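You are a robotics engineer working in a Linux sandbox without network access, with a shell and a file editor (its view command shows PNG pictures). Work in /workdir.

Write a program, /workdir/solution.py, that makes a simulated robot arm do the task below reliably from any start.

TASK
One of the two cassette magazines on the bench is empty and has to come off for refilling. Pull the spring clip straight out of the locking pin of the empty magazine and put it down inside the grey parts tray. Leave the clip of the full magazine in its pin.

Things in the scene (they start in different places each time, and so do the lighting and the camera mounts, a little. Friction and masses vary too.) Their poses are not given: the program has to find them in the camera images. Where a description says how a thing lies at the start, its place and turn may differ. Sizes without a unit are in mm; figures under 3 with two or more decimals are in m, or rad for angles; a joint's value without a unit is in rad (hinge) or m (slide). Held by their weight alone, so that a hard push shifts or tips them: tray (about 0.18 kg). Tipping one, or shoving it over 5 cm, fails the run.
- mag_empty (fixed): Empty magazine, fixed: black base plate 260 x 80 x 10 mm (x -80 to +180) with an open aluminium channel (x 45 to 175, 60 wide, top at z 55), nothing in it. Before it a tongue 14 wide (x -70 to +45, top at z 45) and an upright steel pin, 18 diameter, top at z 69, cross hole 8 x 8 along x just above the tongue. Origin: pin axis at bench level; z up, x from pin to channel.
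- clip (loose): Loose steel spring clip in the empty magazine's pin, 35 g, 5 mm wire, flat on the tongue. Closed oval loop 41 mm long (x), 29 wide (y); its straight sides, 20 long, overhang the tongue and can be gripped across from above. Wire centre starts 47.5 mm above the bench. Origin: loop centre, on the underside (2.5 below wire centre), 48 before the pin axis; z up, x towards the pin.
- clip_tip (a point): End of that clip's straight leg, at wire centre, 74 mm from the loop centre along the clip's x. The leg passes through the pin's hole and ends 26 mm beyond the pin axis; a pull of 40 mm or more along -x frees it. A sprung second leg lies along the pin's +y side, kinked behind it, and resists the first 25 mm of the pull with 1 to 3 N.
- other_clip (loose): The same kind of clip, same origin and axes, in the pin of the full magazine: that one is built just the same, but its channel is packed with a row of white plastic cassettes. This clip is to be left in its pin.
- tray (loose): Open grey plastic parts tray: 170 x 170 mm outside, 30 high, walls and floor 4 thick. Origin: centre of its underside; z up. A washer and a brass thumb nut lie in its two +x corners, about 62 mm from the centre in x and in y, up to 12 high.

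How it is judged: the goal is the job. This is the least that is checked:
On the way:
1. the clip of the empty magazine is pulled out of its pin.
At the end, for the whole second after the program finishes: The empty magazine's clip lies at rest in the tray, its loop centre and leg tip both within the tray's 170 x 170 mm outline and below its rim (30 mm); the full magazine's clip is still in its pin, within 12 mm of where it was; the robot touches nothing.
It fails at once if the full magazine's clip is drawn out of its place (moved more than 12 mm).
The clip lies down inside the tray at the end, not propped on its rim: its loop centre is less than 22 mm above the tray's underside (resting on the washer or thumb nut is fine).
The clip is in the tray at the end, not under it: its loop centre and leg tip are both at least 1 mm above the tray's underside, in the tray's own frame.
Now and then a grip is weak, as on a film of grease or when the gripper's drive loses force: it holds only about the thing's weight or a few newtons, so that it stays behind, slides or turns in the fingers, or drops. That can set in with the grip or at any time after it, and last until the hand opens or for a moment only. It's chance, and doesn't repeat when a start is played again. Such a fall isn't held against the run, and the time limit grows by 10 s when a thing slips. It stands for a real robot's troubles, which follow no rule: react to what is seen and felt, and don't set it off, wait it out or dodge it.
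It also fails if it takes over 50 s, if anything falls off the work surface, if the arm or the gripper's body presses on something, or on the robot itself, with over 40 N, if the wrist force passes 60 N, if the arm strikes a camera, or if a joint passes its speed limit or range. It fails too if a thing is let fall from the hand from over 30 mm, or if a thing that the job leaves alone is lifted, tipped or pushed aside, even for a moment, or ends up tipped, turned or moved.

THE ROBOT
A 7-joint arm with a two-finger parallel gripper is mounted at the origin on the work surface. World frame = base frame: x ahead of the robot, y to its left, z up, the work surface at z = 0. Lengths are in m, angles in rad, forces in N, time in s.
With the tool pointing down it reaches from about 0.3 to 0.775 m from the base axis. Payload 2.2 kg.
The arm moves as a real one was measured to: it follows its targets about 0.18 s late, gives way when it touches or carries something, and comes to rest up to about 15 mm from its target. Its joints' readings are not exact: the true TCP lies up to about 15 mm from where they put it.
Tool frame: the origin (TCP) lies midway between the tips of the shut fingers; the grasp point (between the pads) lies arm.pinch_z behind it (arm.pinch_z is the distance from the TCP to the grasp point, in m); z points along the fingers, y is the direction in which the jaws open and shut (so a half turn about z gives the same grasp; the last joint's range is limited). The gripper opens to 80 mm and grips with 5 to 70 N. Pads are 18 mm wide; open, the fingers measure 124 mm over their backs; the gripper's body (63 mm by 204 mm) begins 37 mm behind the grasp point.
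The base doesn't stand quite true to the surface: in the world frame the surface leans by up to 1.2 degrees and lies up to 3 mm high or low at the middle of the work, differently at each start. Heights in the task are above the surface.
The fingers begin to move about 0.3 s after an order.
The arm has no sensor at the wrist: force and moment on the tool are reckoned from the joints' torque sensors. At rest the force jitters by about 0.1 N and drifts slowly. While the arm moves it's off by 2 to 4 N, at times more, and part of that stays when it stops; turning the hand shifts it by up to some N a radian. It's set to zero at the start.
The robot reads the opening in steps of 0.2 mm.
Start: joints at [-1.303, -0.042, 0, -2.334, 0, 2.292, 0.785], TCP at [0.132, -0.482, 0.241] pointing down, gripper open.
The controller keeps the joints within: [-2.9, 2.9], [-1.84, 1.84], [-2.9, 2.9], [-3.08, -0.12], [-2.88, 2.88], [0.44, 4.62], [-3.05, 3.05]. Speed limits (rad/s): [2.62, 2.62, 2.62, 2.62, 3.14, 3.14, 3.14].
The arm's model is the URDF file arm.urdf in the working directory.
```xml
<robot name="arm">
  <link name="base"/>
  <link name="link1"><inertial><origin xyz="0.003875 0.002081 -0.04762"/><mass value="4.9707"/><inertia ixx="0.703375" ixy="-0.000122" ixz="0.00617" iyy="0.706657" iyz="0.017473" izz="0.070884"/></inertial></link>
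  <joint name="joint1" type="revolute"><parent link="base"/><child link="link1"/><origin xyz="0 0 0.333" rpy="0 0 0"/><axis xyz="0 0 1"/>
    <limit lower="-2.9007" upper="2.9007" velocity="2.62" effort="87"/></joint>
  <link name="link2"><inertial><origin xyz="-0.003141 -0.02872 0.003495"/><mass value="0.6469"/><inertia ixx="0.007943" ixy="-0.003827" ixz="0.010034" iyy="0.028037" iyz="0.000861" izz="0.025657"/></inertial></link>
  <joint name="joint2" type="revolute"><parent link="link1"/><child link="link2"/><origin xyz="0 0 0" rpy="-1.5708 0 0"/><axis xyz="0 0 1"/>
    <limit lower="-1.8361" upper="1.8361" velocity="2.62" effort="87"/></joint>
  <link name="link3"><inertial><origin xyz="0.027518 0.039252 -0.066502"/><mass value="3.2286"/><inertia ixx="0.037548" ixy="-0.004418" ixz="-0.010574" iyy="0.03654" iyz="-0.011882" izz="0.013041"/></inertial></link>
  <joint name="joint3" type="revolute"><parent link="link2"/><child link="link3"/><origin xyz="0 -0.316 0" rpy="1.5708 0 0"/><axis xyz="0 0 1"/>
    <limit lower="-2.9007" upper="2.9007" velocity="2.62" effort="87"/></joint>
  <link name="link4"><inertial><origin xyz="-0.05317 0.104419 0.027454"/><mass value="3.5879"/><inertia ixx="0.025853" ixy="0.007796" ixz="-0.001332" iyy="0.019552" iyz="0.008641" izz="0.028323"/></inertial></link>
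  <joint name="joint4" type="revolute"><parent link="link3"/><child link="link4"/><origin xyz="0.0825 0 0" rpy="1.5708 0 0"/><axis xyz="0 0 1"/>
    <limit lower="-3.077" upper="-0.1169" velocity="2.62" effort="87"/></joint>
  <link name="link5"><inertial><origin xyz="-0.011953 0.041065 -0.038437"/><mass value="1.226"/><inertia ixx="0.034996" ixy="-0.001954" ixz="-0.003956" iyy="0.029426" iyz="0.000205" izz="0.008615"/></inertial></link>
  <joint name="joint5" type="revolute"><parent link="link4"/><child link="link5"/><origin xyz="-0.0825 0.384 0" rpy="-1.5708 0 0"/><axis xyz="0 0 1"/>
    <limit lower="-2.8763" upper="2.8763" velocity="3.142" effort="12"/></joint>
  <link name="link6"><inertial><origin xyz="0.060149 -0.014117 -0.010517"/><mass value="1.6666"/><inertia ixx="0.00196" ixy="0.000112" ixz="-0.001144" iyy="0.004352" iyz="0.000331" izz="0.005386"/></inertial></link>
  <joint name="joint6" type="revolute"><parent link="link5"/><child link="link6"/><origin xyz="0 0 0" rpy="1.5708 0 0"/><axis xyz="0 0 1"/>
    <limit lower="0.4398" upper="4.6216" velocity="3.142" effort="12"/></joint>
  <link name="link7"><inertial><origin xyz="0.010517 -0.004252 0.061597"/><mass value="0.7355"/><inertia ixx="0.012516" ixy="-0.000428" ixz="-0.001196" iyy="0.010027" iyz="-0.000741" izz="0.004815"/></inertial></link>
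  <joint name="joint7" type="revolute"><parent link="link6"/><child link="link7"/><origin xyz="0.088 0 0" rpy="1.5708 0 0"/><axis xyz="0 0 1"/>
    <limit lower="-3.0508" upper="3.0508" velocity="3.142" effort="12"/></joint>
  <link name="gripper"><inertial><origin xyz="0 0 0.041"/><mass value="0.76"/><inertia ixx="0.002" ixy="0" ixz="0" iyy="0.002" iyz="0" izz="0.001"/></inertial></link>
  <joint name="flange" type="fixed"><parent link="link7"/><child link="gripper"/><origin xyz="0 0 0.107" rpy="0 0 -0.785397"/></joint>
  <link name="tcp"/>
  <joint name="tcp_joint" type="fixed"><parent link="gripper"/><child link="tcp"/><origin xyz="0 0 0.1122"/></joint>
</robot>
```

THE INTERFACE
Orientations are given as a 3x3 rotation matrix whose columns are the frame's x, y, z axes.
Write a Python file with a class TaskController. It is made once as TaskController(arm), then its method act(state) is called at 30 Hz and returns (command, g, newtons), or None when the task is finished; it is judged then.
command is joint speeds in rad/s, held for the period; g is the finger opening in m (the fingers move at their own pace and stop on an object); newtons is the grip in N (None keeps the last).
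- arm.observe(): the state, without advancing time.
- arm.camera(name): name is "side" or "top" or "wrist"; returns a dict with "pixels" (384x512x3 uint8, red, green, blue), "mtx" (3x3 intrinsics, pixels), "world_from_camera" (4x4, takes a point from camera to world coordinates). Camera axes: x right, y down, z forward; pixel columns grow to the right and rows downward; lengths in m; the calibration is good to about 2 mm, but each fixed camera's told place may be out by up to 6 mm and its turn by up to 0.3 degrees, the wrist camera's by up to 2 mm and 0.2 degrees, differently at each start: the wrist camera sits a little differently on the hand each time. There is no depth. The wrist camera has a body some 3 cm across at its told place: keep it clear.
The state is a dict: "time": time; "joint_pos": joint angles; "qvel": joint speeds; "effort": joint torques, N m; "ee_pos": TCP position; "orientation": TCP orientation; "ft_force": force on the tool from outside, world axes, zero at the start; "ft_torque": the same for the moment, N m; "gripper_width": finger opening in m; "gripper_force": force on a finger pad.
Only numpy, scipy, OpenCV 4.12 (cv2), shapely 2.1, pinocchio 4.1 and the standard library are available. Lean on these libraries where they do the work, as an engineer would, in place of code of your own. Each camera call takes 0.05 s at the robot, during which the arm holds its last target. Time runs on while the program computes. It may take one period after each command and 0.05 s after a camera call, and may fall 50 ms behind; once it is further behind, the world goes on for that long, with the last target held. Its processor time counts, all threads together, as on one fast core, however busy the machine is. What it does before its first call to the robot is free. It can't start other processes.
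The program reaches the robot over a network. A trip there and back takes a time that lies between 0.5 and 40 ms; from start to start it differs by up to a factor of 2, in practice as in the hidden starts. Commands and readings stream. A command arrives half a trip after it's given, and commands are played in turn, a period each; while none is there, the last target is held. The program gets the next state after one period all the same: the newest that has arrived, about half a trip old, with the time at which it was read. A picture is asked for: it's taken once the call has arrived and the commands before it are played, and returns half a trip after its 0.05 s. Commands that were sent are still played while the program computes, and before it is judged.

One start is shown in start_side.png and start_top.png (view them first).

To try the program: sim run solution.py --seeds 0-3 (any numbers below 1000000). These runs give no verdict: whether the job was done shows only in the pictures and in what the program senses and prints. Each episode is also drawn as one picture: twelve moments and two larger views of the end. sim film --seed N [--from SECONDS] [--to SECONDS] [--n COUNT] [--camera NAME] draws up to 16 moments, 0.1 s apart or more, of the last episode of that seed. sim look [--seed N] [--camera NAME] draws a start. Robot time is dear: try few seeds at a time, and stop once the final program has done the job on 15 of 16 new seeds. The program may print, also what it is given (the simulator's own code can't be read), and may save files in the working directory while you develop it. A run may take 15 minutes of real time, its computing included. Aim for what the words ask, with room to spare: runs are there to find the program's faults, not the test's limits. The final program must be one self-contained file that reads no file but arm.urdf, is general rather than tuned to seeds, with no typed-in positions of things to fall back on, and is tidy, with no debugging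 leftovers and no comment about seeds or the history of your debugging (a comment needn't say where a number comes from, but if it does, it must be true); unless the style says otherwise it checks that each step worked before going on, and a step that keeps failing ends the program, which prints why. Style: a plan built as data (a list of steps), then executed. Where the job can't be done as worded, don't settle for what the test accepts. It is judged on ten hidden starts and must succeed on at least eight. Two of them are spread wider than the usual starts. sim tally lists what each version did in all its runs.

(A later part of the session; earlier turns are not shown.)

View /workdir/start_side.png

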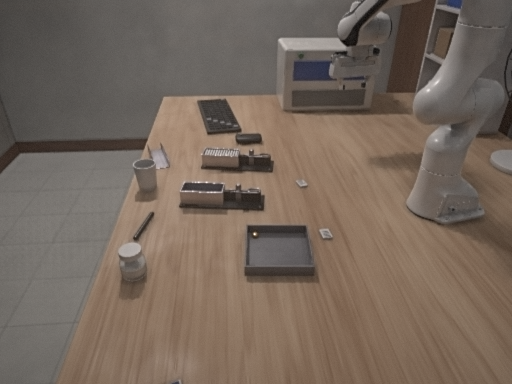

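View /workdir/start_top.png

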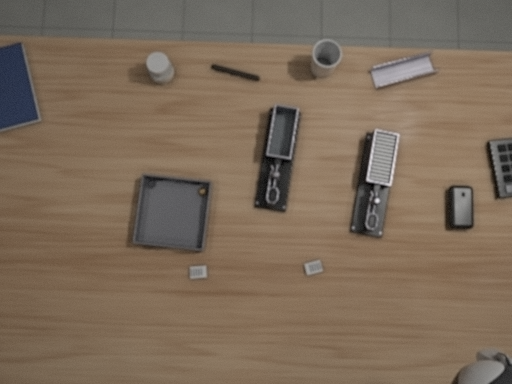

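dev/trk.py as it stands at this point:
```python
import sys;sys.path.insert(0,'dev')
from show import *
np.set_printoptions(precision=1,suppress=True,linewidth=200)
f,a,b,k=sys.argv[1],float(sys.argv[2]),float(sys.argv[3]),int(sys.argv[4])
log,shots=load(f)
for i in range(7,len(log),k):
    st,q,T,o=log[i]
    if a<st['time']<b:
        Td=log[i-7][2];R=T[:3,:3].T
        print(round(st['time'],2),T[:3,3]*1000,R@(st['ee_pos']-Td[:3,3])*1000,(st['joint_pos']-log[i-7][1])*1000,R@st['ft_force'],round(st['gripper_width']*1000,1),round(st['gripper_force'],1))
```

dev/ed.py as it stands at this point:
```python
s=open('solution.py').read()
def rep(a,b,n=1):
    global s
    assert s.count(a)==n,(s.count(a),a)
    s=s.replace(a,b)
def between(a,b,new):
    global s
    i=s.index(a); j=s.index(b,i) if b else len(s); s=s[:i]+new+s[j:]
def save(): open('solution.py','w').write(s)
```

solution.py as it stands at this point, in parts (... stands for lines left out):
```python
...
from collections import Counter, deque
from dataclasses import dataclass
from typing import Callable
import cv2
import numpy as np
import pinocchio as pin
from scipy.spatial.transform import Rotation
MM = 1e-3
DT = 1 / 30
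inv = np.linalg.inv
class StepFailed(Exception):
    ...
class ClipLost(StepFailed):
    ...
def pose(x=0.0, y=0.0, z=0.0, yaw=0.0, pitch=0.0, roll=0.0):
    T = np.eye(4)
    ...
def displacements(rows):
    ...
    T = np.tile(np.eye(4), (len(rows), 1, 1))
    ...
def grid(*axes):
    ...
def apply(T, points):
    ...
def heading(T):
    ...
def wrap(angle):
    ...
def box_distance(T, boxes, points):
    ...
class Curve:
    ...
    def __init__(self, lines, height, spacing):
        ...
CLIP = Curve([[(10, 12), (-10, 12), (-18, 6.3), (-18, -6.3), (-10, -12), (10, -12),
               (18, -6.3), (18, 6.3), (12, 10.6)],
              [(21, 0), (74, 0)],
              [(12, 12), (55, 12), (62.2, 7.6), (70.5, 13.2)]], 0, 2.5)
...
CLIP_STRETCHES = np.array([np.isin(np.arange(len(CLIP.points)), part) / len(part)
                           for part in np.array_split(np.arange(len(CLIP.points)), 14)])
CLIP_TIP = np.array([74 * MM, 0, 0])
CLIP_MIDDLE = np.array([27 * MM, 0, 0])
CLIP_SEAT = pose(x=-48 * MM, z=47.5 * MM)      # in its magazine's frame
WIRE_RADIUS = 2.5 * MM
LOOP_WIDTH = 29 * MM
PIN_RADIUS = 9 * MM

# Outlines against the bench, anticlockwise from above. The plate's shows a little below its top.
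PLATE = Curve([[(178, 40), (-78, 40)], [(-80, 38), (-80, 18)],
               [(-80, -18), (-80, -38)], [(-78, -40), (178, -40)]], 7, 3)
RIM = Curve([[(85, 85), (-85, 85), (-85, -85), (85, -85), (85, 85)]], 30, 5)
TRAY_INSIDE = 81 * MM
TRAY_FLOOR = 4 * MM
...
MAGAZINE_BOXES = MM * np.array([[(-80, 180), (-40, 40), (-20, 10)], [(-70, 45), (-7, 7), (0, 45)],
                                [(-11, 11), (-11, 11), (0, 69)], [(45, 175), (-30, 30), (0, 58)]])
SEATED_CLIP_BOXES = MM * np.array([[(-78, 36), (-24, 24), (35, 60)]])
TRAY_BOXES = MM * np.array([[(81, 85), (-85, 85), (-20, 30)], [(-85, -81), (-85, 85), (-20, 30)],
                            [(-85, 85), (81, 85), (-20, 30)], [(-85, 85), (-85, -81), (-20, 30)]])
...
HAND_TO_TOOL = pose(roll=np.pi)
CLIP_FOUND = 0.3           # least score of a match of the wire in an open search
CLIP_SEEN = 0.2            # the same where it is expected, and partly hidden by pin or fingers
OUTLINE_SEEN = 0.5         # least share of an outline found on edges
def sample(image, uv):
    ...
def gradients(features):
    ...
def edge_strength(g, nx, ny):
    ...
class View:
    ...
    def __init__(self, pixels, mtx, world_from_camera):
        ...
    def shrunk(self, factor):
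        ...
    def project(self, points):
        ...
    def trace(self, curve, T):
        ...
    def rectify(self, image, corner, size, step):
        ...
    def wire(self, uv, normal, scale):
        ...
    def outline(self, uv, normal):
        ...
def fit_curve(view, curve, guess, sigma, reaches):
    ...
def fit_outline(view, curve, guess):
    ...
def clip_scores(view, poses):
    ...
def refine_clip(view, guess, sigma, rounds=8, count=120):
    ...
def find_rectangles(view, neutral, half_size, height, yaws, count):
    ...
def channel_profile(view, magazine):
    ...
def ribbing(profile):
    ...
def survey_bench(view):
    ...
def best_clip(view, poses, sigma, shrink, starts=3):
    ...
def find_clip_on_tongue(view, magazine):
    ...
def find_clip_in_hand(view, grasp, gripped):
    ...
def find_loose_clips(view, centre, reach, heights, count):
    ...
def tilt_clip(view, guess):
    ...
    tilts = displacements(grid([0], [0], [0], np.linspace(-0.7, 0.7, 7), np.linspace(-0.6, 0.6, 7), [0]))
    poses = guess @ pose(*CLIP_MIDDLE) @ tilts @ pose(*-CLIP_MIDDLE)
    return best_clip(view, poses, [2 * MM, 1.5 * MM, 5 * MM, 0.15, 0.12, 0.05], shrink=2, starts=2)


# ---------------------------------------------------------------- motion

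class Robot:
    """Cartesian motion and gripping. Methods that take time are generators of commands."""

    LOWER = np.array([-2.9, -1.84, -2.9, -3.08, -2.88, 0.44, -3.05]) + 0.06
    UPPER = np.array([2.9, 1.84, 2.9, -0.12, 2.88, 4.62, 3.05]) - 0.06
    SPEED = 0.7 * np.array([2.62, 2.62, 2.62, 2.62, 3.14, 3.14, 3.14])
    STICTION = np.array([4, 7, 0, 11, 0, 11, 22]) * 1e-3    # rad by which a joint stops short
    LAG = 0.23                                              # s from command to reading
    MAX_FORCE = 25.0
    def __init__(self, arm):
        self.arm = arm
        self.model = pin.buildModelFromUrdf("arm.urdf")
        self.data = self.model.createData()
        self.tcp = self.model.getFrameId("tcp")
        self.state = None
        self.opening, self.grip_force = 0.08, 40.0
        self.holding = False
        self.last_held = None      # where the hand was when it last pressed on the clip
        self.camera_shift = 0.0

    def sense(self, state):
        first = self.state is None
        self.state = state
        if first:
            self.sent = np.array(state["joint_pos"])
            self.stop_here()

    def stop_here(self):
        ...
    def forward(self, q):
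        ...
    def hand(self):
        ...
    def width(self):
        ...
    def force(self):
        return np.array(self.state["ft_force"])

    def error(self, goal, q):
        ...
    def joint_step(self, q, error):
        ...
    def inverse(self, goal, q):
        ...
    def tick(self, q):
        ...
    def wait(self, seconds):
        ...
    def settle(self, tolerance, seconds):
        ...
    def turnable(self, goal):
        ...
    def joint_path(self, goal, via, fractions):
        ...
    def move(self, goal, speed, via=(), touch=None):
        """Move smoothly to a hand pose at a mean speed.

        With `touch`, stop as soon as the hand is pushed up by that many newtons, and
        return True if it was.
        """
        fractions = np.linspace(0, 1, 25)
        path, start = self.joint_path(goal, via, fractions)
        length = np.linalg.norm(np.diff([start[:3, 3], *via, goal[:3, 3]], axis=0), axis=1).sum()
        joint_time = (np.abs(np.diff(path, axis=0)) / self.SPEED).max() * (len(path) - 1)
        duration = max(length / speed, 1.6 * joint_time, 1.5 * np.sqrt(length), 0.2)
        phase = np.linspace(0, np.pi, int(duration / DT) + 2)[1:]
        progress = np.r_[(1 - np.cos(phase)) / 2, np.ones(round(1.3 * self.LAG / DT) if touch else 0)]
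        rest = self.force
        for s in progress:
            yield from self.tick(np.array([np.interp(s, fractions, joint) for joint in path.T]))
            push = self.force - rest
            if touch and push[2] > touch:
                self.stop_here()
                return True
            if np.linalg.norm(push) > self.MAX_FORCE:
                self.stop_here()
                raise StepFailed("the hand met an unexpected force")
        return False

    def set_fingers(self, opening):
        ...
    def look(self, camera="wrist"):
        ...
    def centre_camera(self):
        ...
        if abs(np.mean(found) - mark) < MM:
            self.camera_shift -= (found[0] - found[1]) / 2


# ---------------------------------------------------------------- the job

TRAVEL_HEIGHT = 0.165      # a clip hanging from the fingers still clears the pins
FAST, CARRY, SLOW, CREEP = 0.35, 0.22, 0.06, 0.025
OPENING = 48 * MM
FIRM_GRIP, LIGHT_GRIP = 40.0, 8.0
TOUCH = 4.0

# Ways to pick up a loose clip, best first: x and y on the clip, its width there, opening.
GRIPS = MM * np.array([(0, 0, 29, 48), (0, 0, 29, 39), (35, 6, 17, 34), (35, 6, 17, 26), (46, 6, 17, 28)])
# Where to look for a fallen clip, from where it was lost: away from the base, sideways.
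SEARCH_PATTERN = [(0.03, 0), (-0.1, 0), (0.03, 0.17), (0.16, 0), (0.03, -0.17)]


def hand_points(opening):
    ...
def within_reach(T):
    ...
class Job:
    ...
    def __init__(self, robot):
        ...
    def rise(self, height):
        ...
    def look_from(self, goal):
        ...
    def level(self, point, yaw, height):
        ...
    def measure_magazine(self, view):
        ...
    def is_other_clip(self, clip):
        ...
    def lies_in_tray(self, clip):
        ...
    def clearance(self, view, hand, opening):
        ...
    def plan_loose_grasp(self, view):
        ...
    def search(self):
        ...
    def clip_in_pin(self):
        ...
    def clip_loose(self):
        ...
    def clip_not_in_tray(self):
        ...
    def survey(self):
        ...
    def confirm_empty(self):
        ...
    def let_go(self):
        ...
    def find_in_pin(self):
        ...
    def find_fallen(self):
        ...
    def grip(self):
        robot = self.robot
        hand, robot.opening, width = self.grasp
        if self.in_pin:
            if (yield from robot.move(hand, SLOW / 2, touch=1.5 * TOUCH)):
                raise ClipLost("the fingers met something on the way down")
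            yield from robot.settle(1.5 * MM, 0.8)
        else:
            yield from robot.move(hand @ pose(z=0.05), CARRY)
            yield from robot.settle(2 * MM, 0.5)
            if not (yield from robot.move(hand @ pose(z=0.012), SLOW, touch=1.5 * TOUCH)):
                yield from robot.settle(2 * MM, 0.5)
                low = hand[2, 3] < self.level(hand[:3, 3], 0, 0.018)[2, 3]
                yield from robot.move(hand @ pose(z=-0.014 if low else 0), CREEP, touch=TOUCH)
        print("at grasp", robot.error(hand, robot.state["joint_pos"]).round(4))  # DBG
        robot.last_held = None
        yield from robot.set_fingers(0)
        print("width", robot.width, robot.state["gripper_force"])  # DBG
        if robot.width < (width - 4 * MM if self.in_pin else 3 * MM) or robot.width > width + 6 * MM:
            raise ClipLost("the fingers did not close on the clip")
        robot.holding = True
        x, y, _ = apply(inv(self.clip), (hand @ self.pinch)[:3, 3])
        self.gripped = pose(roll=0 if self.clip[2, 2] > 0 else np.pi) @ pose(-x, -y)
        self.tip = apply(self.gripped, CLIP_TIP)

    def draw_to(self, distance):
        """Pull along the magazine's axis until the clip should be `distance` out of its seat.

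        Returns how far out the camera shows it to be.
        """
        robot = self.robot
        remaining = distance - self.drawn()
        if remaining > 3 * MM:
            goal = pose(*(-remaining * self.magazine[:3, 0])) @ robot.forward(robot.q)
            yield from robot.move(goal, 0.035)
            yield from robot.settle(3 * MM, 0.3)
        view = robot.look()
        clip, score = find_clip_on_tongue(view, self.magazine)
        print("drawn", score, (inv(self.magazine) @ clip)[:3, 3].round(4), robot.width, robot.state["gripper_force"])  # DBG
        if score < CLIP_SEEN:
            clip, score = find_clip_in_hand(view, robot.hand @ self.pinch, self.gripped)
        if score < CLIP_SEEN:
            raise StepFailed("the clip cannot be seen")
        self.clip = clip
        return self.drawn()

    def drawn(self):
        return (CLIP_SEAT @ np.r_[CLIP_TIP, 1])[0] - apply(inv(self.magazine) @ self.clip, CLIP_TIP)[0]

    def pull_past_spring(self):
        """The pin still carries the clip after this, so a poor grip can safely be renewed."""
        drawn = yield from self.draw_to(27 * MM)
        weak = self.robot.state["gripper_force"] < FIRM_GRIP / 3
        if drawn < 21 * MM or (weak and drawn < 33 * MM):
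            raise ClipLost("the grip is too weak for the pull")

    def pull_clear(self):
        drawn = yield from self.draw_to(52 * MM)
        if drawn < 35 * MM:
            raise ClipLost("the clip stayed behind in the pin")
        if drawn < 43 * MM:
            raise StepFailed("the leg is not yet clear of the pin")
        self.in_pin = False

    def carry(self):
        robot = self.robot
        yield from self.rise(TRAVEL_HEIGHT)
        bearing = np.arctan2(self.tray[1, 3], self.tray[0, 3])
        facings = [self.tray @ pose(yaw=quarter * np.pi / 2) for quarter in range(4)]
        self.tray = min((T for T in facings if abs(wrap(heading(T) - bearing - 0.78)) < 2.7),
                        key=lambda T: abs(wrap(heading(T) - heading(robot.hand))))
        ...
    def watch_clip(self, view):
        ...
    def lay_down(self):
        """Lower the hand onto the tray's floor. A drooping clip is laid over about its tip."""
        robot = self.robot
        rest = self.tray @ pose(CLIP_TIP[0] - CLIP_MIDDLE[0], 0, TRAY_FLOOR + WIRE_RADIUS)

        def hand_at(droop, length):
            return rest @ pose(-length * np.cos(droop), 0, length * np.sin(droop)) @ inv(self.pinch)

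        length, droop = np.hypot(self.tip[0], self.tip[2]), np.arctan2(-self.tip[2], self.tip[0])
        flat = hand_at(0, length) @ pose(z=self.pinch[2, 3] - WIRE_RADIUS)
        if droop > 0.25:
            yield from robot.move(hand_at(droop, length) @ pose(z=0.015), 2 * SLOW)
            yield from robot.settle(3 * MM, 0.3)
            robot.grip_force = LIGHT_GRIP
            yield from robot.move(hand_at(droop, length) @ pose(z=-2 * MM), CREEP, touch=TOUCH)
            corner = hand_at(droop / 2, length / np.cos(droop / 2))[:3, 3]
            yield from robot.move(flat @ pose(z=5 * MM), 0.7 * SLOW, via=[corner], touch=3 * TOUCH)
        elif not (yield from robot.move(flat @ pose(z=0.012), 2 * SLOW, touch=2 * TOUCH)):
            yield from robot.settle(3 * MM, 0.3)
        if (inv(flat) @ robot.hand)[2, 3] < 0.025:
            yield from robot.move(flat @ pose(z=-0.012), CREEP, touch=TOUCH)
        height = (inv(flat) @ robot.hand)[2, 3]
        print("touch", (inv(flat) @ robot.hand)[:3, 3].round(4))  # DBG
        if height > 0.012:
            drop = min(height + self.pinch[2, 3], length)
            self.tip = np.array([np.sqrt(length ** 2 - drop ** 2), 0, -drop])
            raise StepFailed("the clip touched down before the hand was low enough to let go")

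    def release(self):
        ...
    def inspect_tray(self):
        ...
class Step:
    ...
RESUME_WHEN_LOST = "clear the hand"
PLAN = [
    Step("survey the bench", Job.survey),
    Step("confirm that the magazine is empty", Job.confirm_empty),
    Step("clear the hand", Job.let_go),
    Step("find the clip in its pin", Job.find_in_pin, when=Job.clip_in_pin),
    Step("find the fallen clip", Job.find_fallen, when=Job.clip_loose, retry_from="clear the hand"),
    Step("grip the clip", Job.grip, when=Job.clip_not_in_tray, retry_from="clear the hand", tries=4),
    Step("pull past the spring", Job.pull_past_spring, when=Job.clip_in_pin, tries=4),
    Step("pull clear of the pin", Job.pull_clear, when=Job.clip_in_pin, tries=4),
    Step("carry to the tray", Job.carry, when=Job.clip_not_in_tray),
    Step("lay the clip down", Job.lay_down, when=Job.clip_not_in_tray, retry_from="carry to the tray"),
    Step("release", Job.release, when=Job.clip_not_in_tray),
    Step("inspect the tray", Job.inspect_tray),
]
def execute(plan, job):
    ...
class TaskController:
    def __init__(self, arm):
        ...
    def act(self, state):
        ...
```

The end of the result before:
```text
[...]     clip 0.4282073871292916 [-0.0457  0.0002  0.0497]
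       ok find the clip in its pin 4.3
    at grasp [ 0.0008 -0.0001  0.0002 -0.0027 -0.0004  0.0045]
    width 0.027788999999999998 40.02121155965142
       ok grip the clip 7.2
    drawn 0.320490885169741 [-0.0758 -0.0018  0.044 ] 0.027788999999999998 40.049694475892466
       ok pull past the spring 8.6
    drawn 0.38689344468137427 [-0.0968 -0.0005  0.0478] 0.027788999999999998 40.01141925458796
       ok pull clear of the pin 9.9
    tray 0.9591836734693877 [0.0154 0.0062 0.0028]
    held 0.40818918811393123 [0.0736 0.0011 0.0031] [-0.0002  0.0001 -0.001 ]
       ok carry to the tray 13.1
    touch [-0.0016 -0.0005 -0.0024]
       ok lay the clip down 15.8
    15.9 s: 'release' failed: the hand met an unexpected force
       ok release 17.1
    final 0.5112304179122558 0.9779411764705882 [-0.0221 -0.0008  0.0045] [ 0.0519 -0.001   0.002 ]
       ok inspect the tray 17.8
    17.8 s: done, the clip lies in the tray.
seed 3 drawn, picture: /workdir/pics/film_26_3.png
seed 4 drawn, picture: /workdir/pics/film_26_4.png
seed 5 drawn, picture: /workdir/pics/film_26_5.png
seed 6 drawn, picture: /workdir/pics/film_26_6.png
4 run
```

```bash
cd /workdir; python3 dev/trk.py data/r_1799214392604608415.pkl 15.0 16.6 1; echo;  python3 dev/trk.py data/r_1799214392604608415.pkl 7 10 3
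```

```text
15.02 [495.2 201.4  28.3] [-0.   0.1 -0.7] [-0.8  1.5  0.9 -1.8  5.4  6.8 -1.8] [-3.5 -0.8  0.9] 27.8 40.0
15.05 [495.2 201.4  28. ] [ 0.   0.1 -0.7] [-0.8  1.5  0.9 -1.8  5.4  6.8 -1.8] [-3.5 -1.   0.8] 27.8 40.0
15.08 [495.2 201.4  27.5] [-0.   0.1 -0.7] [-0.8  1.5  0.9 -1.8  5.4  6.8 -1.8] [-3.5 -0.9  0.8] 27.8 40.0
15.12 [495.2 201.4  26.9] [-0.   0.1 -0.7] [-0.8  1.5  0.9 -1.8  5.4  6.8 -1.8] [-3.5 -0.9  0.8] 27.8 40.0
15.15 [495.2 201.4  26.1] [-0.   0.1 -0.7] [-0.8  1.5  0.9 -1.8  5.4  6.8 -1.8] [-3.5 -0.9  0.8] 27.8 40.0
15.18 [495.2 201.4  25.3] [ 0.   0.1 -0.7] [-0.8  1.5  0.9 -1.8  5.4  6.8 -1.7] [-3.5 -0.9  0.8] 27.8 40.0
15.22 [495.3 201.4  24.4] [-0.   0.1 -0.6] [-0.8  1.3  0.9 -1.8  5.4  6.7 -1.7] [-3.4 -0.9  0.8] 27.8 40.0
15.25 [495.3 201.4  23.3] [-0.   0.1 -0.4] [-0.8  0.7  0.9 -2.   5.4  6.3 -1.6] [-3.4 -0.9  0.8] 27.8 40.0
15.28 [495.3 201.4  22.2] [-0.   0.1 -0.1] [-0.8 -0.2  0.9 -2.2  5.4  5.6 -1.6] [-3.5 -0.8  0.8] 27.8 40.0
15.32 [495.3 201.4  21. ] [0.  0.1 0.4] [-0.8 -1.4  0.9 -2.6  5.4  4.7 -1.5] [-3.4 -0.9  0.9] 27.8 40.0
15.35 [495.3 201.4  19.8] [-0.   0.1  1. ] [-0.8 -3.   0.9 -3.   5.4  3.6 -1.5] [-3.4 -0.9  1. ] 27.8 40.0
15.38 [495.3 201.4  18.5] [-0.   0.1  1.6] [-0.8 -4.8  0.9 -3.6  5.5  2.2 -1.5] [-3.3 -0.6  1. ] 27.8 40.0
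15.42 [495.3 201.4  17.2] [-0.2  0.1  2.3] [-0.8 -6.6  0.9 -4.2  5.5  0.6 -1.5] [-3.1 -0.6  1. ] 27.8 40.0
15.45 [495.4 201.4  15.9] [-0.3 -0.   2.9] [-0.7 -8.4  0.9 -4.9  5.6 -1.1 -1.5] [-3.  -0.6  0.7] 27.8 40.0
15.48 [495.4 201.5  14.7] [-0.6 -0.1  3.4] [ -0.7 -10.2   0.9  -5.7   5.6  -3.1  -1.4] [-3.4 -0.7  0.6] 27.8 40.0
15.52 [495.4 201.5  13.4] [-0.9 -0.3  3.9] [ -0.7 -11.8   0.9  -6.5   5.7  -5.1  -1.4] [-3.6 -1.   1.2] 27.8 40.0
15.55 [495.4 201.5  12.2] [-1.2 -0.4  4.2] [ -0.7 -13.2   0.9  -7.2   5.7  -6.7  -1.4] [-3.5 -0.8  0.7] 27.8 40.0
15.58 [495.4 201.5  11. ] [-1.4 -0.5  4.5] [ -0.7 -14.3   0.9  -7.8   5.8  -7.9  -1.4] [-3.8 -0.9  0.4] 27.8 40.0
15.62 [495.4 201.5   9.9] [-1.6 -0.6  4.7] [ -0.7 -15.    0.9  -8.3   5.9  -8.5  -1.4] [-3.3 -0.6  0.7] 27.8 40.0
15.65 [495.4 201.5   8.8] [-1.6 -0.6  4.9] [ -0.6 -15.5   0.9  -8.7   5.9  -8.8  -1.4] [-3.9 -0.4  1.1] 27.8 40.0
15.68 [495.4 201.5   7.9] [-1.7 -0.6  4.9] [ -0.6 -15.7   0.9  -8.9   6.   -8.8  -1.4] [-3.  -0.2  0.6] 27.8 40.0
15.72 [495.5 201.5   7. ] [-1.7 -0.6  4.8] [ -0.6 -15.6   0.9  -9.    6.1  -8.6  -1.4] [-3.   0.6  0.1] 27.8 40.0
15.75 [495.5 201.5   6.3] [-1.7 -0.6  4.7] [ -0.6 -15.3   0.9  -9.    6.2  -8.3  -1.4] [-3.2  0.6 -0.1] 27.8 40.0
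15.78 [495.5 201.5   5.7] [-1.7 -0.6  4.6] [ -0.6 -14.9   0.9  -8.9   6.2  -7.9  -1.4] [-3.   0.5 -0.5] 27.8 40.0
15.82 [495.5 201.5   5.2] [-1.7 -0.6  4.3] [ -0.6 -14.3   0.9  -8.7   6.3  -7.5  -1.4] [-2.7 -0.1 -0.4] 27.8 40.0
15.85 [493.8 201.   14.3] [-1.6 -0.5  4.4] [ -0.5 -14.1   0.9  -8.5   6.3  -7.2  -1.4] [-16.2  -6.7  37.1] 27.8 61.6
15.88 [494.3 201.2  14.6] [-1.1 -0.3  5.7] [ -0.5 -17.    0.9  -8.7   6.4  -8.5  -1.4] [-1.9 -0.4  0.4] 27.8 40.0
15.92 [494.3 201.2  14.9] [-0.8 -0.2  6.4] [ -0.5 -18.5   0.9  -8.5   6.5  -9.7  -1.3] [-7.4 -2.9 15.1] 27.8 48.4
15.95 [494.3 201.2  15.3] [-0.7 -0.1  7.3] [ -0.5 -20.7   0.9  -9.    6.5 -11.1  -1. ] [-3.8 -1.5  3.6] 27.8 41.8
15.98 [494.3 201.2  15.7] [-0.6 -0.1  8.1] [ -0.5 -22.6   0.9  -9.6   6.6 -12.4  -1.1] [-3.6 -1.4  3.2] 27.8 41.5
16.02 [494.3 201.2  16.1] [-0.6 -0.1  8.7] [ -0.5 -24.2   0.9 -10.2   6.6 -13.5  -1.1] [-3.5 -1.5  3.2] 27.8 41.5
16.05 [494.3 201.2  16.4] [-0.7 -0.1  9.1] [ -0.5 -25.5   0.9 -10.6   6.6 -14.3  -1.1] [-3.6 -1.4  3.4] 27.8 41.7
16.08 [494.3 201.2  16.5] [0.9 0.5 0.1] [ 0.   1.3 -0.   2.2 -0.   1.2  0.5] [-3.5 -1.3  3.6] 27.8 41.9
16.12 [494.3 201.2  16.5] [ 0.5  0.2 -0.2] [ 0.   1.4 -0.   1.5  0.   0.7  0.4] [-3.5 -1.3  3. ] 27.8 41.6
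16.15 [494.3 201.2  16.5] [ 0.5  0.2 -0.5] [ 0.   2.1  0.   1.7 -0.   1.2  0.4] [-3.6 -1.2  2.9] 27.8 41.6
16.18 [494.3 201.2  16.5] [ 0.5  0.2 -0.9] [ 0.   3.2 -0.   2.  -0.   2.   0.4] [-3.4 -1.2  3. ] 27.8 41.6
16.22 [494.3 201.2  16.5] [ 0.4  0.2 -1.4] [-0.   4.4 -0.   2.4 -0.   2.7  0.4] [-3.3 -1.2  3. ] 27.8 41.5
16.25 [494.3 201.2  16.5] [ 0.4  0.2 -1.8] [-0.   5.4 -0.   2.7 -0.1  3.4  0.5] [-3.2 -1.1  2.9] 27.8 41.5
16.28 [494.3 201.2  16.5] [ 0.4  0.2 -2. ] [ 0.   6.1 -0.   2.9 -0.1  3.9  0.5] [-3.  -1.   2.8] 27.8 41.5
16.32 [494.3 201.2  16.5] [ 0.4  0.2 -2.1] [-0.   6.4 -0.   3.  -0.1  4.1  0.5] [-2.8 -0.9  2.5] 27.8 41.4
16.35 [494.3 201.2  16.5] [ 0.4  0.2 -2.1] [-0.   6.4 -0.   3.  -0.1  4.   0.5] [-2.8 -0.9  2.4] 27.8 41.4
16.38 [494.3 201.2  16.5] [ 0.4  0.2 -2.1] [-0.   6.4 -0.   3.  -0.1  4.   0.5] [-2.5 -0.8  2.2] 27.8 41.3
16.42 [494.3 201.2  16.5] [ 0.4  0.2 -2.1] [-0.   6.4 -0.   3.  -0.1  4.   0.5] [-2.3 -0.8  1.9] 27.8 41.2
16.45 [494.3 201.2  16.5] [ 0.4  0.2 -2.1] [-0.   6.3 -0.   3.  -0.1  3.9  0.5] [-2.3  0.2  1.7] 27.9 23.8
16.48 [494.3 201.2  16.5] [ 0.4  0.3 -2.1] [ 0.1  6.3  0.1  3.  -0.1  3.9  0.5] [-2.4  0.4  1.6] 29.5 0.9
16.52 [494.3 201.2  16.5] [ 0.3  0.4 -2.1] [ 0.2  6.3  0.1  3.  -0.1  3.9  0.5] [-2.1  0.6  1.1] 31.9 0.8
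16.55 [494.3 201.2  16.5] [ 0.3  0.5 -2.1] [ 0.4  6.3  0.2  3.  -0.1  3.9  0.5] [-2.3  0.5  1.4] 34.7 0.8
16.58 [494.3 201.2  16.5] [ 0.2  0.6 -2.1] [ 0.5  6.3  0.3  3.  -0.1  3.6  0.5] [-2.4  0.7  1. ] 37.8 0.8

7.08 [ 610.4 -224.8   48.3] [-0.3 -0.3 -0. ] [ 1.2 -0.3 -1.9 -0.5  2.4 -0.2 -0.6] [-3.7 -0.3 -0.6] 27.8 40.0
7.18 [ 610.3 -224.8   48.3] [-0.3 -0.3 -0. ] [ 1.2 -0.3 -1.9 -0.5  2.3 -0.2 -0.6] [-3.7 -0.3 -0.5] 27.8 40.0
7.28 [ 608.7 -224.7   48.3] [-0.3 -0.3 -0. ] [ 1.2 -0.3 -1.9 -0.5  1.8 -0.1 -0.6] [-3.6 -0.4 -0.3] 27.8 40.0
7.38 [ 605.5 -224.6   48.3] [-0.3 -0.3 -0.1] [ 1.2 -0.2 -1.9 -0.5  1.5 -0.2 -0.6] [-3.6 -0.2  1.2] 27.8 40.0
7.48 [ 600.9 -224.3   48.2] [ 0.6 -0.4 -0.1] [ 1.7  1.9 -1.9  3.6  1.  -2.1 -0.2] [-3.5 -0.2  1.2] 27.8 40.0
7.58 [ 595.8 -224.1   48.2] [ 3.2 -0.4 -0.2] [ 2.9  8.  -1.9 14.9 -0.3 -7.5  1. ] [-2.8 -0.2  2.5] 27.8 40.0
7.68 [ 590.6 -223.8   48.1] [ 6.9 -0.6 -0.2] [  4.5  15.6  -1.9  28.6  -0.5 -11.6   2.6] [-1.9  0.2  3.2] 27.8 40.0
7.78 [ 586.  -223.6   48.1] [ 9.5 -1.  -0.2] [  5.   20.4  -1.9  37.1  -0.3 -12.3   0.9] [-1.4  0.1  2.9] 27.8 40.0
7.88 [ 582.8 -223.4   48.1] [10.8 -1.1 -0.2] [  5.6  22.5  -1.9  40.4  -0.1 -11.4  -0.2] [-1.2  1.3  2.9] 27.8 40.1
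7.98 [ 581.2 -223.3   48. ] [11.4 -0.4 -0.4] [ 7.  22.9 -1.9 40.2  0.  -9.8 -0.4] [-1.8  0.8  3.9] 27.8 40.1
8.08 [ 581.1 -223.3   48. ] [10.7  0.3 -0.2] [ 7.7 20.9 -1.9 37.1  0.1 -9.5  0. ] [-2.5  0.5  3.3] 27.8 40.1
8.18 [ 581.1 -223.3   48. ] [ 9.2  0.3 -0.2] [ 7.  18.  -1.9 32.3  0.2 -9.4  0.1] [-2.7 -0.3  2.8] 27.8 40.1
8.28 [ 581.1 -223.3   48. ] [ 6.9 -0.3 -0. ] [ 5.  13.8 -1.9 25.4  0.2 -8.8  0.1] [-2.8  0.3  2.1] 27.8 40.1
8.38 [ 581.1 -223.3   48. ] [ 5.2 -1.2  0. ] [ 2.7 10.8 -1.9 20.2  0.2 -7.2 -0.1] [-3.   0.4  1.8] 27.8 40.1
8.48 [ 581.1 -223.3   48. ] [ 4.4 -1.5  0.1] [ 2.   9.1 -1.9 16.8  0.2 -4.7 -1.4] [-2.9  0.4  1.5] 27.8 40.1
8.58 [ 581.  -223.3   48. ] [ 4.1 -1.3  0.1] [ 2.   8.  -1.9 14.4  0.2 -2.2 -1.4] [-2.9  0.1  1.5] 27.8 40.0
8.76 [ 579.  -223.2   48. ] [ 3.2 -1.   0.2] [ 2.   6.  -1.9 11.   0.2 -1.5 -1.4] [-2.9 -0.   1.2] 27.8 40.0
8.86 [ 575.1 -223.    48. ] [ 2.7 -0.9  0.2] [ 1.9  5.1 -1.9  9.3  0.2 -1.2 -1.4] [-3.  -0.4  1.2] 27.8 40.0
8.96 [ 570.  -222.8   47.9] [ 3.  -1.   0.1] [ 2.   5.4 -1.9  9.8  0.3 -0.6 -0.8] [-2.7  0.   1.2] 27.8 40.0
9.06 [ 564.7 -222.5   47.9] [ 4.1 -1.1  0.1] [ 2.3  7.4 -1.9 13.1  0.4 -0.8  0.7] [-1.8  0.2  1.5] 27.8 40.0
9.16 [ 560.2 -222.3   47.8] [ 5.4 -1.2  0.1] [ 2.9  9.9 -1.9 17.5  0.5 -1.7  2.1] [-2.5 -0.9  1.8] 27.8 40.0
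9.26 [ 557.5 -222.2   47.8] [ 6.5 -1.3  0.1] [ 3.4 11.9 -1.9 21.1  0.7 -2.7  2.7] [-1.7 -1.9  1.7] 27.8 40.0
9.36 [ 557.  -222.1   47.8] [ 6.6 -1.4  0.1] [ 3.3 12.2 -1.9 21.6  0.9 -3.   2.5] [-2.1 -2.1  1.2] 27.8 40.0
9.46 [ 557.  -222.1   47.8] [ 5.8 -1.5  0.1] [ 2.7 10.8 -1.9 19.2  1.  -2.5  1.8] [-2.4 -2.4  0.8] 27.8 40.0
9.56 [ 557.  -222.1   47.8] [ 4.4 -1.3  0.2] [ 2.4  8.  -1.9 14.6  1.1 -2.4  1.2] [-2.2 -2.2  1.6] 27.8 40.0
9.66 [ 557.  -222.1   47.8] [ 3.4 -0.9  0.2] [ 2.3  6.1 -1.9 11.5  1.1 -2.4  0.9] [-1.9 -1.7  1.2] 27.8 40.0
9.76 [ 557.  -222.1   47.8] [ 3.3 -0.9  0.2] [ 2.3  5.9 -1.9 11.2  1.1 -2.4  0.5] [-1.8 -1.7  1.5] 27.8 40.0
9.86 [ 557.  -222.1   47.8] [ 3.2 -0.9  0.2] [ 2.3  5.7 -1.9 10.9  1.1 -2.4  0.1] [-1.9 -1.5  1.1] 27.8 40.0
```

```bash
cd /workdir; python3 - <<'E'
import sys;sys.path.insert(0,'dev')
from ed import *
rep("FAST, CARRY, SLOW, CREEP = 0.35, 0.22, 0.06, 0.025\n","")
rep("class Robot:","FAST, CARRY, SLOW, CREEP = 0.35, 0.22, 0.06, 0.014     # mean speeds, m/s\n\n\nclass Robot:")
between("        phase = np.linspace","        rest = self.force",'''        progress = np.linspace(0, 1, int(duration / DT) + 2)[1:]
        if speed > CREEP:
            progress = (1 - np.cos(np.pi * progress)) / 2
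        if touch:
            progress = np.r_[progress, np.ones(round(1.3 * self.LAG / DT))]
''')
rep('''"""Move smoothly to a hand pose at a mean speed.''','''"""Move to a hand pose at a mean speed: evenly if creeping, else easing in and out.''')
rep('''        self.state = state
''','''        self.state = state
        self.forces.append(state["ft_force"])
''')
rep('''        self.state = None
''','''        self.state = None
        self.forces = deque(maxlen=3)
''')
rep('''        return np.array(self.state["ft_force"])''','''        return np.median(self.forces, axis=0)''')
between("    def draw_to","    def carry",'''    def draw_to(self, distance):
        """Pull along the magazine's axis until the clip should be `distance` out of its seat.

        Returns how far out the camera shows it to be, and how far it slid in the fingers.
        """
        robot = self.robot
        axis = self.magazine[:3, 0]
        remaining = distance - self.drawn()
        if remaining > 3 * MM:
            yield from robot.move(pose(*(-remaining * axis)) @ robot.forward(robot.q), 0.035)
            yield from robot.settle(3 * MM, 0.3)
        view, grasp = robot.look(), robot.hand @ self.pinch
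        clip, score = find_clip_on_tongue(view, self.magazine)
        if score < CLIP_SEEN:
            clip, score = find_clip_in_hand(view, grasp, self.gripped)
        if score < CLIP_SEEN:
            raise StepFailed("the clip cannot be seen")
        self.clip = clip
        slid = axis @ (apply(clip, CLIP_TIP) - apply(grasp @ self.gripped, CLIP_TIP))
        print("drawn", score, self.drawn(), slid, (inv(self.magazine) @ clip)[:3, 3].round(4), robot.width, robot.state["gripper_force"])  # DBG
        return self.drawn(), slid

    def drawn(self):
        return (apply(CLIP_SEAT, CLIP_TIP) - apply(inv(self.magazine) @ self.clip, CLIP_TIP))[0]

    def pull_past_spring(self):
        """The tongue still carries the clip after this, so a poor grip can safely be renewed."""
        drawn, slid = yield from self.draw_to(27 * MM)
        weak = self.robot.state["gripper_force"] < FIRM_GRIP / 3
        if drawn < SUPPORTED_UP_TO and (weak or slid > 7 * MM):
            raise ClipLost("the grip is too weak for the pull")

    def pull_clear(self):
        drawn, slid = yield from self.draw_to(52 * MM)
        if drawn < SUPPORTED_UP_TO and slid > 7 * MM:
            raise ClipLost("the clip stayed behind")
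        if drawn < 44 * MM:
            raise StepFailed("the leg is not yet clear of the pin")
        self.in_pin = False

''')
rep("TOUCH = 4.0\n","TOUCH = 4.0\nSUPPORTED_UP_TO = 39 * MM  # drawn further, a clip that is let go may topple off the tongue\n")
rep("PIN_RADIUS = 9 * MM\n","")
rep("yield from robot.move(hand, SLOW / 2, touch","yield from robot.move(hand, SLOW / 2, touch")
rep("flat @ pose(z=0.012), 2 * SLOW, touch=2 * TOUCH","flat @ pose(z=0.01), 2 * SLOW, touch=2 * TOUCH")
rep("hand_at(droop, length) @ pose(z=0.015), 2 * SLOW","hand_at(droop, length) @ pose(z=0.012), 2 * SLOW")
save()
E
cat > dev/mk.sh <<'E'
# usage: mk.sh step delay duration opening
cat solution.py dev/wrap.py > dev/run.py
cat >> dev/run.py <<X

_W = TaskController
class TaskController(_W):
    t0 = None
    def inject(s, st, r):
        name = s.commands.gi_frame.f_locals['step'].name
        if s.t0 is None and name.startswith("$1"): s.t0 = st['time']
        if s.t0 is not None and $2 <= st['time'] - s.t0 < $2 + $3 and r[1] == 0:
            return r[0], $4, r[2]
        return r
X
E
sh dev/mk.sh "pull past" 0 1.5 0.032; sim run dev/run.py --seeds 7 | grep -v '^ *ok'
sh dev/mk.sh "carry" 0.0 0.3 0.04; sim run dev/run.py --seeds 8-9
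sh dev/mk.sh "carry" 1.0 0.3 0.04; sim run dev/run.py --seeds 10-11
```

```text
seed 7: ran (27.4 s, 0.9 s of it while the program computed)
  peaks (forces smoothed over 0.04 s; joint_speed as a share of its limit): {'wrist_N': 6.88, 'joint_speed': 0.4}
  printed:
    data/r_1799214463679903782.pkl
    shift -0.0013000000000000025
    plate 0.9854014598540146 [ 0.0144 -0.0119  0.008 ]
    ribbing 49 0.006041066
    plate 0.9888888888888889 [-0.0023  0.0057 -0.0015]
    clip 0.4742155905707213 [-0.0478  0.0001  0.0485]
    at grasp [-0.0005 -0.0008 -0.001   0.0002  0.0012 -0.0002]
    width 0.027788999999999998 40.12594460189575
    drawn 0.42314564012351646 0.00030915662059199933 0.025864608365033622 [-0.0481 -0.0019  0.0478] 0.032028 0.0
    7.7 s: 'pull past the spring' failed: the grip is too weak for the pull
    plate 0.9888888888888889 [0.0002 0.     0.0003]
    clip 0.4971987897451469 [-0.0485 -0.0032  0.0472]
    at grasp [-0.0009  0.0003 -0.0008 -0.0005  0.0001  0.0021]
    width 0.028103 39.126738589257
    drawn 0.411338405219198 0.028187362143033343 -0.0008491914907369958 [-0.0759 -0.0055  0.0473] 0.028103 39.06424722634256
    drawn 0.37541232404650504 0.05238777508323107 -0.0024374216313935563 [-0.1002 -0.0036  0.0449] 0.028103 39.073123997077346
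    tray 0.9618320610687023 [0.0016 0.0009 0.0028]
    held 0.27185435544759406 [ 0.0698  0.0038 -0.005 ] [-0.004  -0.001  -0.0046]
    touch [-0.0017  0.0004 -0.0012]
    final 0.5555697791843557 0.9705882352941176 [0.0663 0.0894 0.013 ] [-0.0077  0.0894  0.0128]
    22.1 s: 'inspect the tray' failed: the clip does not lie flat inside the tray
    search [0.47, 0.4, 0.4, 0.39, 0.39, 0.3, 0.29, 0.25]
    rough [[ 0.933 -0.321  0.166 -0.082]
     [ 0.322  0.947  0.021  0.213]
     [-0.164  0.034  0.986  0.005]]
    close 0.4661903624762624 [[ 0.945 -0.327  0.018 -0.085]
     [ 0.327  0.945  0.     0.217]
     [-0.017  0.006  1.     0.003]]
    final 0.445017159542969 0.9779411764705882 [-0.0241 -0.0069  0.0054] [ 0.0496 -0.0004  0.0054]
    25.9 s: done, the clip lies in the tray.
seed 7 drawn, picture: /workdir/pics/film_27_7.png
1 run
seed 8: ran (30.8 s, 0.78 s of it while the program computed)
  peaks (forces smoothed over 0.04 s; joint_speed as a share of its limit): {'wrist_N': 7.14, 'joint_speed': 0.51}
  printed:
    data/r_1799214504369177796.pkl
    shift -0.0019500000000000038
       ok survey the bench 0.0
    plate 1.0 [ 0.0116 -0.0011  0.0063]
    ribbing 50 0.011386967
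       ok confirm that the magazine is empty 3.8
       ok clear the hand 3.8
    plate 0.9891304347826086 [-0.0035  0.005   0.0019]
    clip 0.5373483000096029 [-0.047   0.0001  0.0481]
       ok find the clip in its pin 5.1
    at grasp [ 0.0002  0.0006 -0.0007 -0.0002 -0.0004  0.0006]
    width 0.027788999999999998 40.086363617592724
       ok grip the clip 7.7
    drawn 0.36388333581455784 0.022842205958440873 0.0025927117747903106 [-0.0706  0.0012  0.0468] 0.027788999999999998 39.99873009044677
       ok pull past the spring 9.0
    drawn 0.4436748532661192 0.05234316395209761 0.003066226700505394 [-0.1003 -0.0018  0.0497] 0.027788999999999998 39.9974426580593
       ok pull clear of the pin 10.2
    11.3 s: 'carry to the tray' failed: the clip slipped out of the fingers
       ok clear the hand 11.8
    search [0.59, 0.57, 0.56, 0.48, 0.48, 0.45, 0.44, 0.43]
    rough [[ 0.905  0.401  0.142 -0.11 ]
     [ 0.424 -0.831 -0.36   0.034]
     [-0.026  0.386 -0.922  0.004]]
    close 0.5735238601587519 [[ 0.907  0.416  0.07  -0.113]
     [ 0.417 -0.858 -0.299  0.034]
     [-0.065  0.3   -0.952  0.003]]
    options [np.float64(2.0), np.float64(1.5), np.float64(-8.8), np.float64(-9.3), np.float64(-10.0)]
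       ok find the fallen clip 14.2
    at grasp [ 0.0017  0.001   0.0014  0.0058 -0.0082  0.0005]
    width 0.025591 39.37745030969381
       ok grip the clip 19.0
    tray 0.9338235294117647 [ 0.0009 -0.0168  0.0019]
    held 0.46516168401079117 [ 0.0783  0.0058 -0.003 ] [ 0.0046 -0.0007 -0.0054]
       ok carry to the tray 23.5
    touch [-0.0001  0.0001 -0.0013]
       ok lay the clip down 27.1
       ok release 28.3
    final 0.5439301890262783 0.9779411764705882 [-0.0269 -0.0044  0.0027] [ 0.0464 -0.0003  0.0122]
       ok inspect the tray 29.3
    29.3 s: done, the clip lies in the tray.
seed 9: ran (27.92 s, 0.82 s of it while the program computed)
  peaks (forces smoothed over 0.04 s; joint_speed as a share of its limit): {'wrist_N': 10.98, 'joint_speed': 0.57}
  printed:
    data/r_1799214504369034456.pkl
    shift 9.99999999999994e-05
       ok survey the bench 0.0
    plate 1.0 [-0.0015 -0.0157  0.0093]
    ribbing 67 0.002711406
       ok confirm that the magazine is empty 2.3
       ok clear the hand 2.3
    plate 0.9888888888888889 [-0.0015  0.0052 -0.0017]
    clip 0.4890630101573743 [-0.0461  0.0008  0.05  ]
       ok find the clip in its pin 3.6
    at grasp [-0.0005  0.0008 -0.0004 -0.0022  0.0021  0.0083]
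    width 0.027788999999999998 40.178686560248025
       ok grip the clip 6.8
    drawn 0.3474542741120984 0.028623123601491926 -0.0014667612695878343 [-0.0766  0.0019  0.0481] 0.027788999999999998 40.066118274698965
       ok pull past the spring 7.9
    drawn 0.3634669962330658 0.05138466224335518 -0.0012987366482185342 [-0.0994  0.0014  0.0476] 0.027788999999999998 40.05439706495963
       ok pull clear of the pin 8.9
    10.0 s: 'carry to the tray' failed: the clip slipped out of the fingers
       ok clear the hand 10.5
    search [0.54, 0.53, 0.45, 0.44, 0.43, 0.42, 0.41, 0.39]
    rough [[ 0.658  0.673 -0.338 -0.113]
     [ 0.753 -0.576  0.318  0.034]
     [ 0.02  -0.464 -0.886  0.001]]
    close 0.5216139553844866 [[ 0.603  0.798 -0.003 -0.11 ]
     [ 0.798 -0.603  0.019  0.037]
     [ 0.014 -0.014 -1.     0.004]]
    options [np.float64(-4.9), np.float64(-2.3), np.float64(-9.4), np.float64(-9.9), np.float64(-10.6)]
       ok find the fallen clip 13.1
    at grasp [-0.0008  0.0003 -0.0008  0.0014  0.003  -0.0005]
    width 0.027788999999999998 39.89416281293302
       ok grip the clip 17.4
    tray 0.9117647058823529 [ 0.0011 -0.0085 -0.0008]
    held 0.4488839885784574 [ 0.0761  0.0022 -0.0074] [ 0.0021  0.0002 -0.0065]
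       ok carry to the tray 20.6
    touch [ 0.0001  0.0001 -0.0011]
       ok lay the clip down 24.2
       ok release 25.5
    final 0.39822474124280594 0.9632352941176471 [-0.035  -0.0037  0.0008] [ 0.0389 -0.0013 -0.0019]
       ok inspect the tray 26.4
    26.4 s: done, the clip lies in the tray.
seed 8 drawn, picture: /workdir/pics/film_29_8.png
seed 9 drawn, picture: /workdir/pics/film_29_9.png
2 run
seed 10: ran (28.17 s, 0.8 s of it while the program computed)
  peaks (forces smoothed over 0.04 s; joint_speed as a share of its limit): {'wrist_N': 8.51, 'joint_speed': 0.4}
  printed:
    data/r_1799214553083856619.pkl
    shift 0.0
       ok survey the bench 0.0
    plate 1.0 [ 0.0027 -0.0122  0.0073]
    ribbing 61 0.0110647725
       ok confirm that the magazine is empty 2.2
       ok clear the hand 2.2
    plate 0.9888888888888889 [-0.0012  0.0052 -0.0006]
    clip 0.45960507572012477 [-0.0472  0.0003  0.0484]
       ok find the clip in its pin 3.5
    at grasp [-0.0006 -0.0005 -0.001   0.0001  0.0015  0.0008]
    width 0.027788999999999998 39.974434869072866
       ok grip the clip 6.1
    drawn 0.3461605033429582 0.02631406512281058 -0.0025588967468069637 [-0.0743  0.      0.0448] 0.027788999999999998 39.96916441654321
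       ok pull past the spring 7.5
    drawn 0.4612069457097138 0.053182270370220316 -0.0012349928082787142 [-0.1011  0.0008  0.0459] 0.027788999999999998 39.97417931619566
       ok pull clear of the pin 8.5
    10.6 s: 'carry to the tray' failed: the clip slipped out of the fingers
       ok clear the hand 11.1
    search [0.62, 0.61, 0.6, 0.58, 0.54, 0.5, 0.38, 0.35]
    rough [[ 0.988  0.147  0.055 -0.052]
     [-0.154  0.978  0.144  0.119]
     [-0.033 -0.15   0.988  0.002]]
    close 0.5784950841412081 [[ 0.988  0.136  0.077 -0.056]
     [-0.14   0.988  0.057  0.125]
     [-0.069 -0.067  0.995 -0.   ]]
    options [4.0, 3.5, 3.0, 2.5, 2.0]
       ok find the fallen clip 13.8
    at grasp [ 0.0016 -0.001  -0.001  -0.0043 -0.0096 -0.0002]
    width 0.027788999999999998 39.97378118670895
       ok grip the clip 18.3
    tray 0.9081632653061225 [ 0.0132 -0.0029  0.0021]
    held 0.5698841142710929 [ 0.0789  0.0036 -0.0054] [ 0.0049  0.0016 -0.0073]
       ok carry to the tray 21.2
    touch [-0.0006  0.0002  0.0002]
       ok lay the clip down 24.4
       ok release 25.7
    final 0.5452861996917678 0.9852941176470589 [-0.0252 -0.0044 -0.0011] [ 0.0485 -0.0033 -0.0086]
       ok inspect the tray 26.7
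    26.7 s: done, the clip lies in the tray.
seed 11: ran (28.86 s, 0.75 s of it while the program computed)
  peaks (forces smoothed over 0.04 s; joint_speed as a share of its limit): {'wrist_N': 10.55, 'joint_speed': 0.6}
  printed:
    data/r_1799214553070523030.pkl
    shift -0.0005000000000000004
       ok survey the bench 0.0
    plate 1.0 [0.0135 0.0025 0.    ]
    ribbing 50 0.00899249
       ok confirm that the magazine is empty 3.0
       ok clear the hand 3.0
    plate 0.989010989010989 [-0.0053  0.0051  0.0018]
    clip 0.5281345751937877 [-0.047  -0.0003  0.0488]
       ok find the clip in its pin 4.3
    at grasp [-0.001  -0.0004 -0.0003 -0.0004 -0.0005  0.0018]
    width 0.027788999999999998 40.18102725614881
       ok grip the clip 6.9
    drawn 0.4093326127833695 0.02917389535942984 -0.0029194599432853436 [-0.0772 -0.0013  0.0481] 0.027788999999999998 40.13822562759742
       ok pull past the spring 8.0
    drawn 0.3794277866112394 0.051576534281814954 -0.0019741850340479834 [-0.0996 -0.0028  0.0482] 0.027788999999999998 40.11341596899001
       ok pull clear of the pin 8.9
    11.0 s: 'carry to the tray' failed: the clip slipped out of the fingers
       ok clear the hand 11.5
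    search [0.54, 0.54, 0.47, 0.46, 0.44, 0.42, 0.38, 0.37]
    rough [[ 0.962 -0.272 -0.02  -0.041]
     [ 0.271  0.962 -0.039 -0.098]
     [ 0.03   0.032  0.999  0.001]]
    close 0.5836961427169536 [[ 0.889 -0.271  0.369 -0.043]
     [ 0.258  0.962  0.085 -0.091]
     [-0.378  0.02   0.925 -0.002]]
    options [np.float64(1.9), np.float64(1.4), np.float64(-10.5), np.float64(-11.0), np.float64(-11.6)]
       ok find the fallen clip 13.8
    at grasp [ 0.001   0.0011  0.0011 -0.0005 -0.0046  0.0141]
    width 0.028888 38.74406424671179
       ok grip the clip 18.4
    tray 0.9207920792079208 [ 0.0052 -0.0216  0.0083]
    held 0.5052267986872504 [ 0.0752  0.0121 -0.0026] [ 0.0022  0.0002 -0.0066]
       ok carry to the tray 21.9
    touch [-0.001   0.0001 -0.0007]
       ok lay the clip down 25.1
       ok release 26.4
    final 0.43251817978801027 0.9779411764705882 [-0.0257 -0.0057  0.0075] [0.0473 0.0063 0.006 ]
       ok inspect the tray 27.4
    27.4 s: done, the clip lies in the tray.
seed 10 drawn, picture: /workdir/pics/film_31_10.png
seed 11 drawn, picture: /workdir/pics/film_31_11.png
2 run
```

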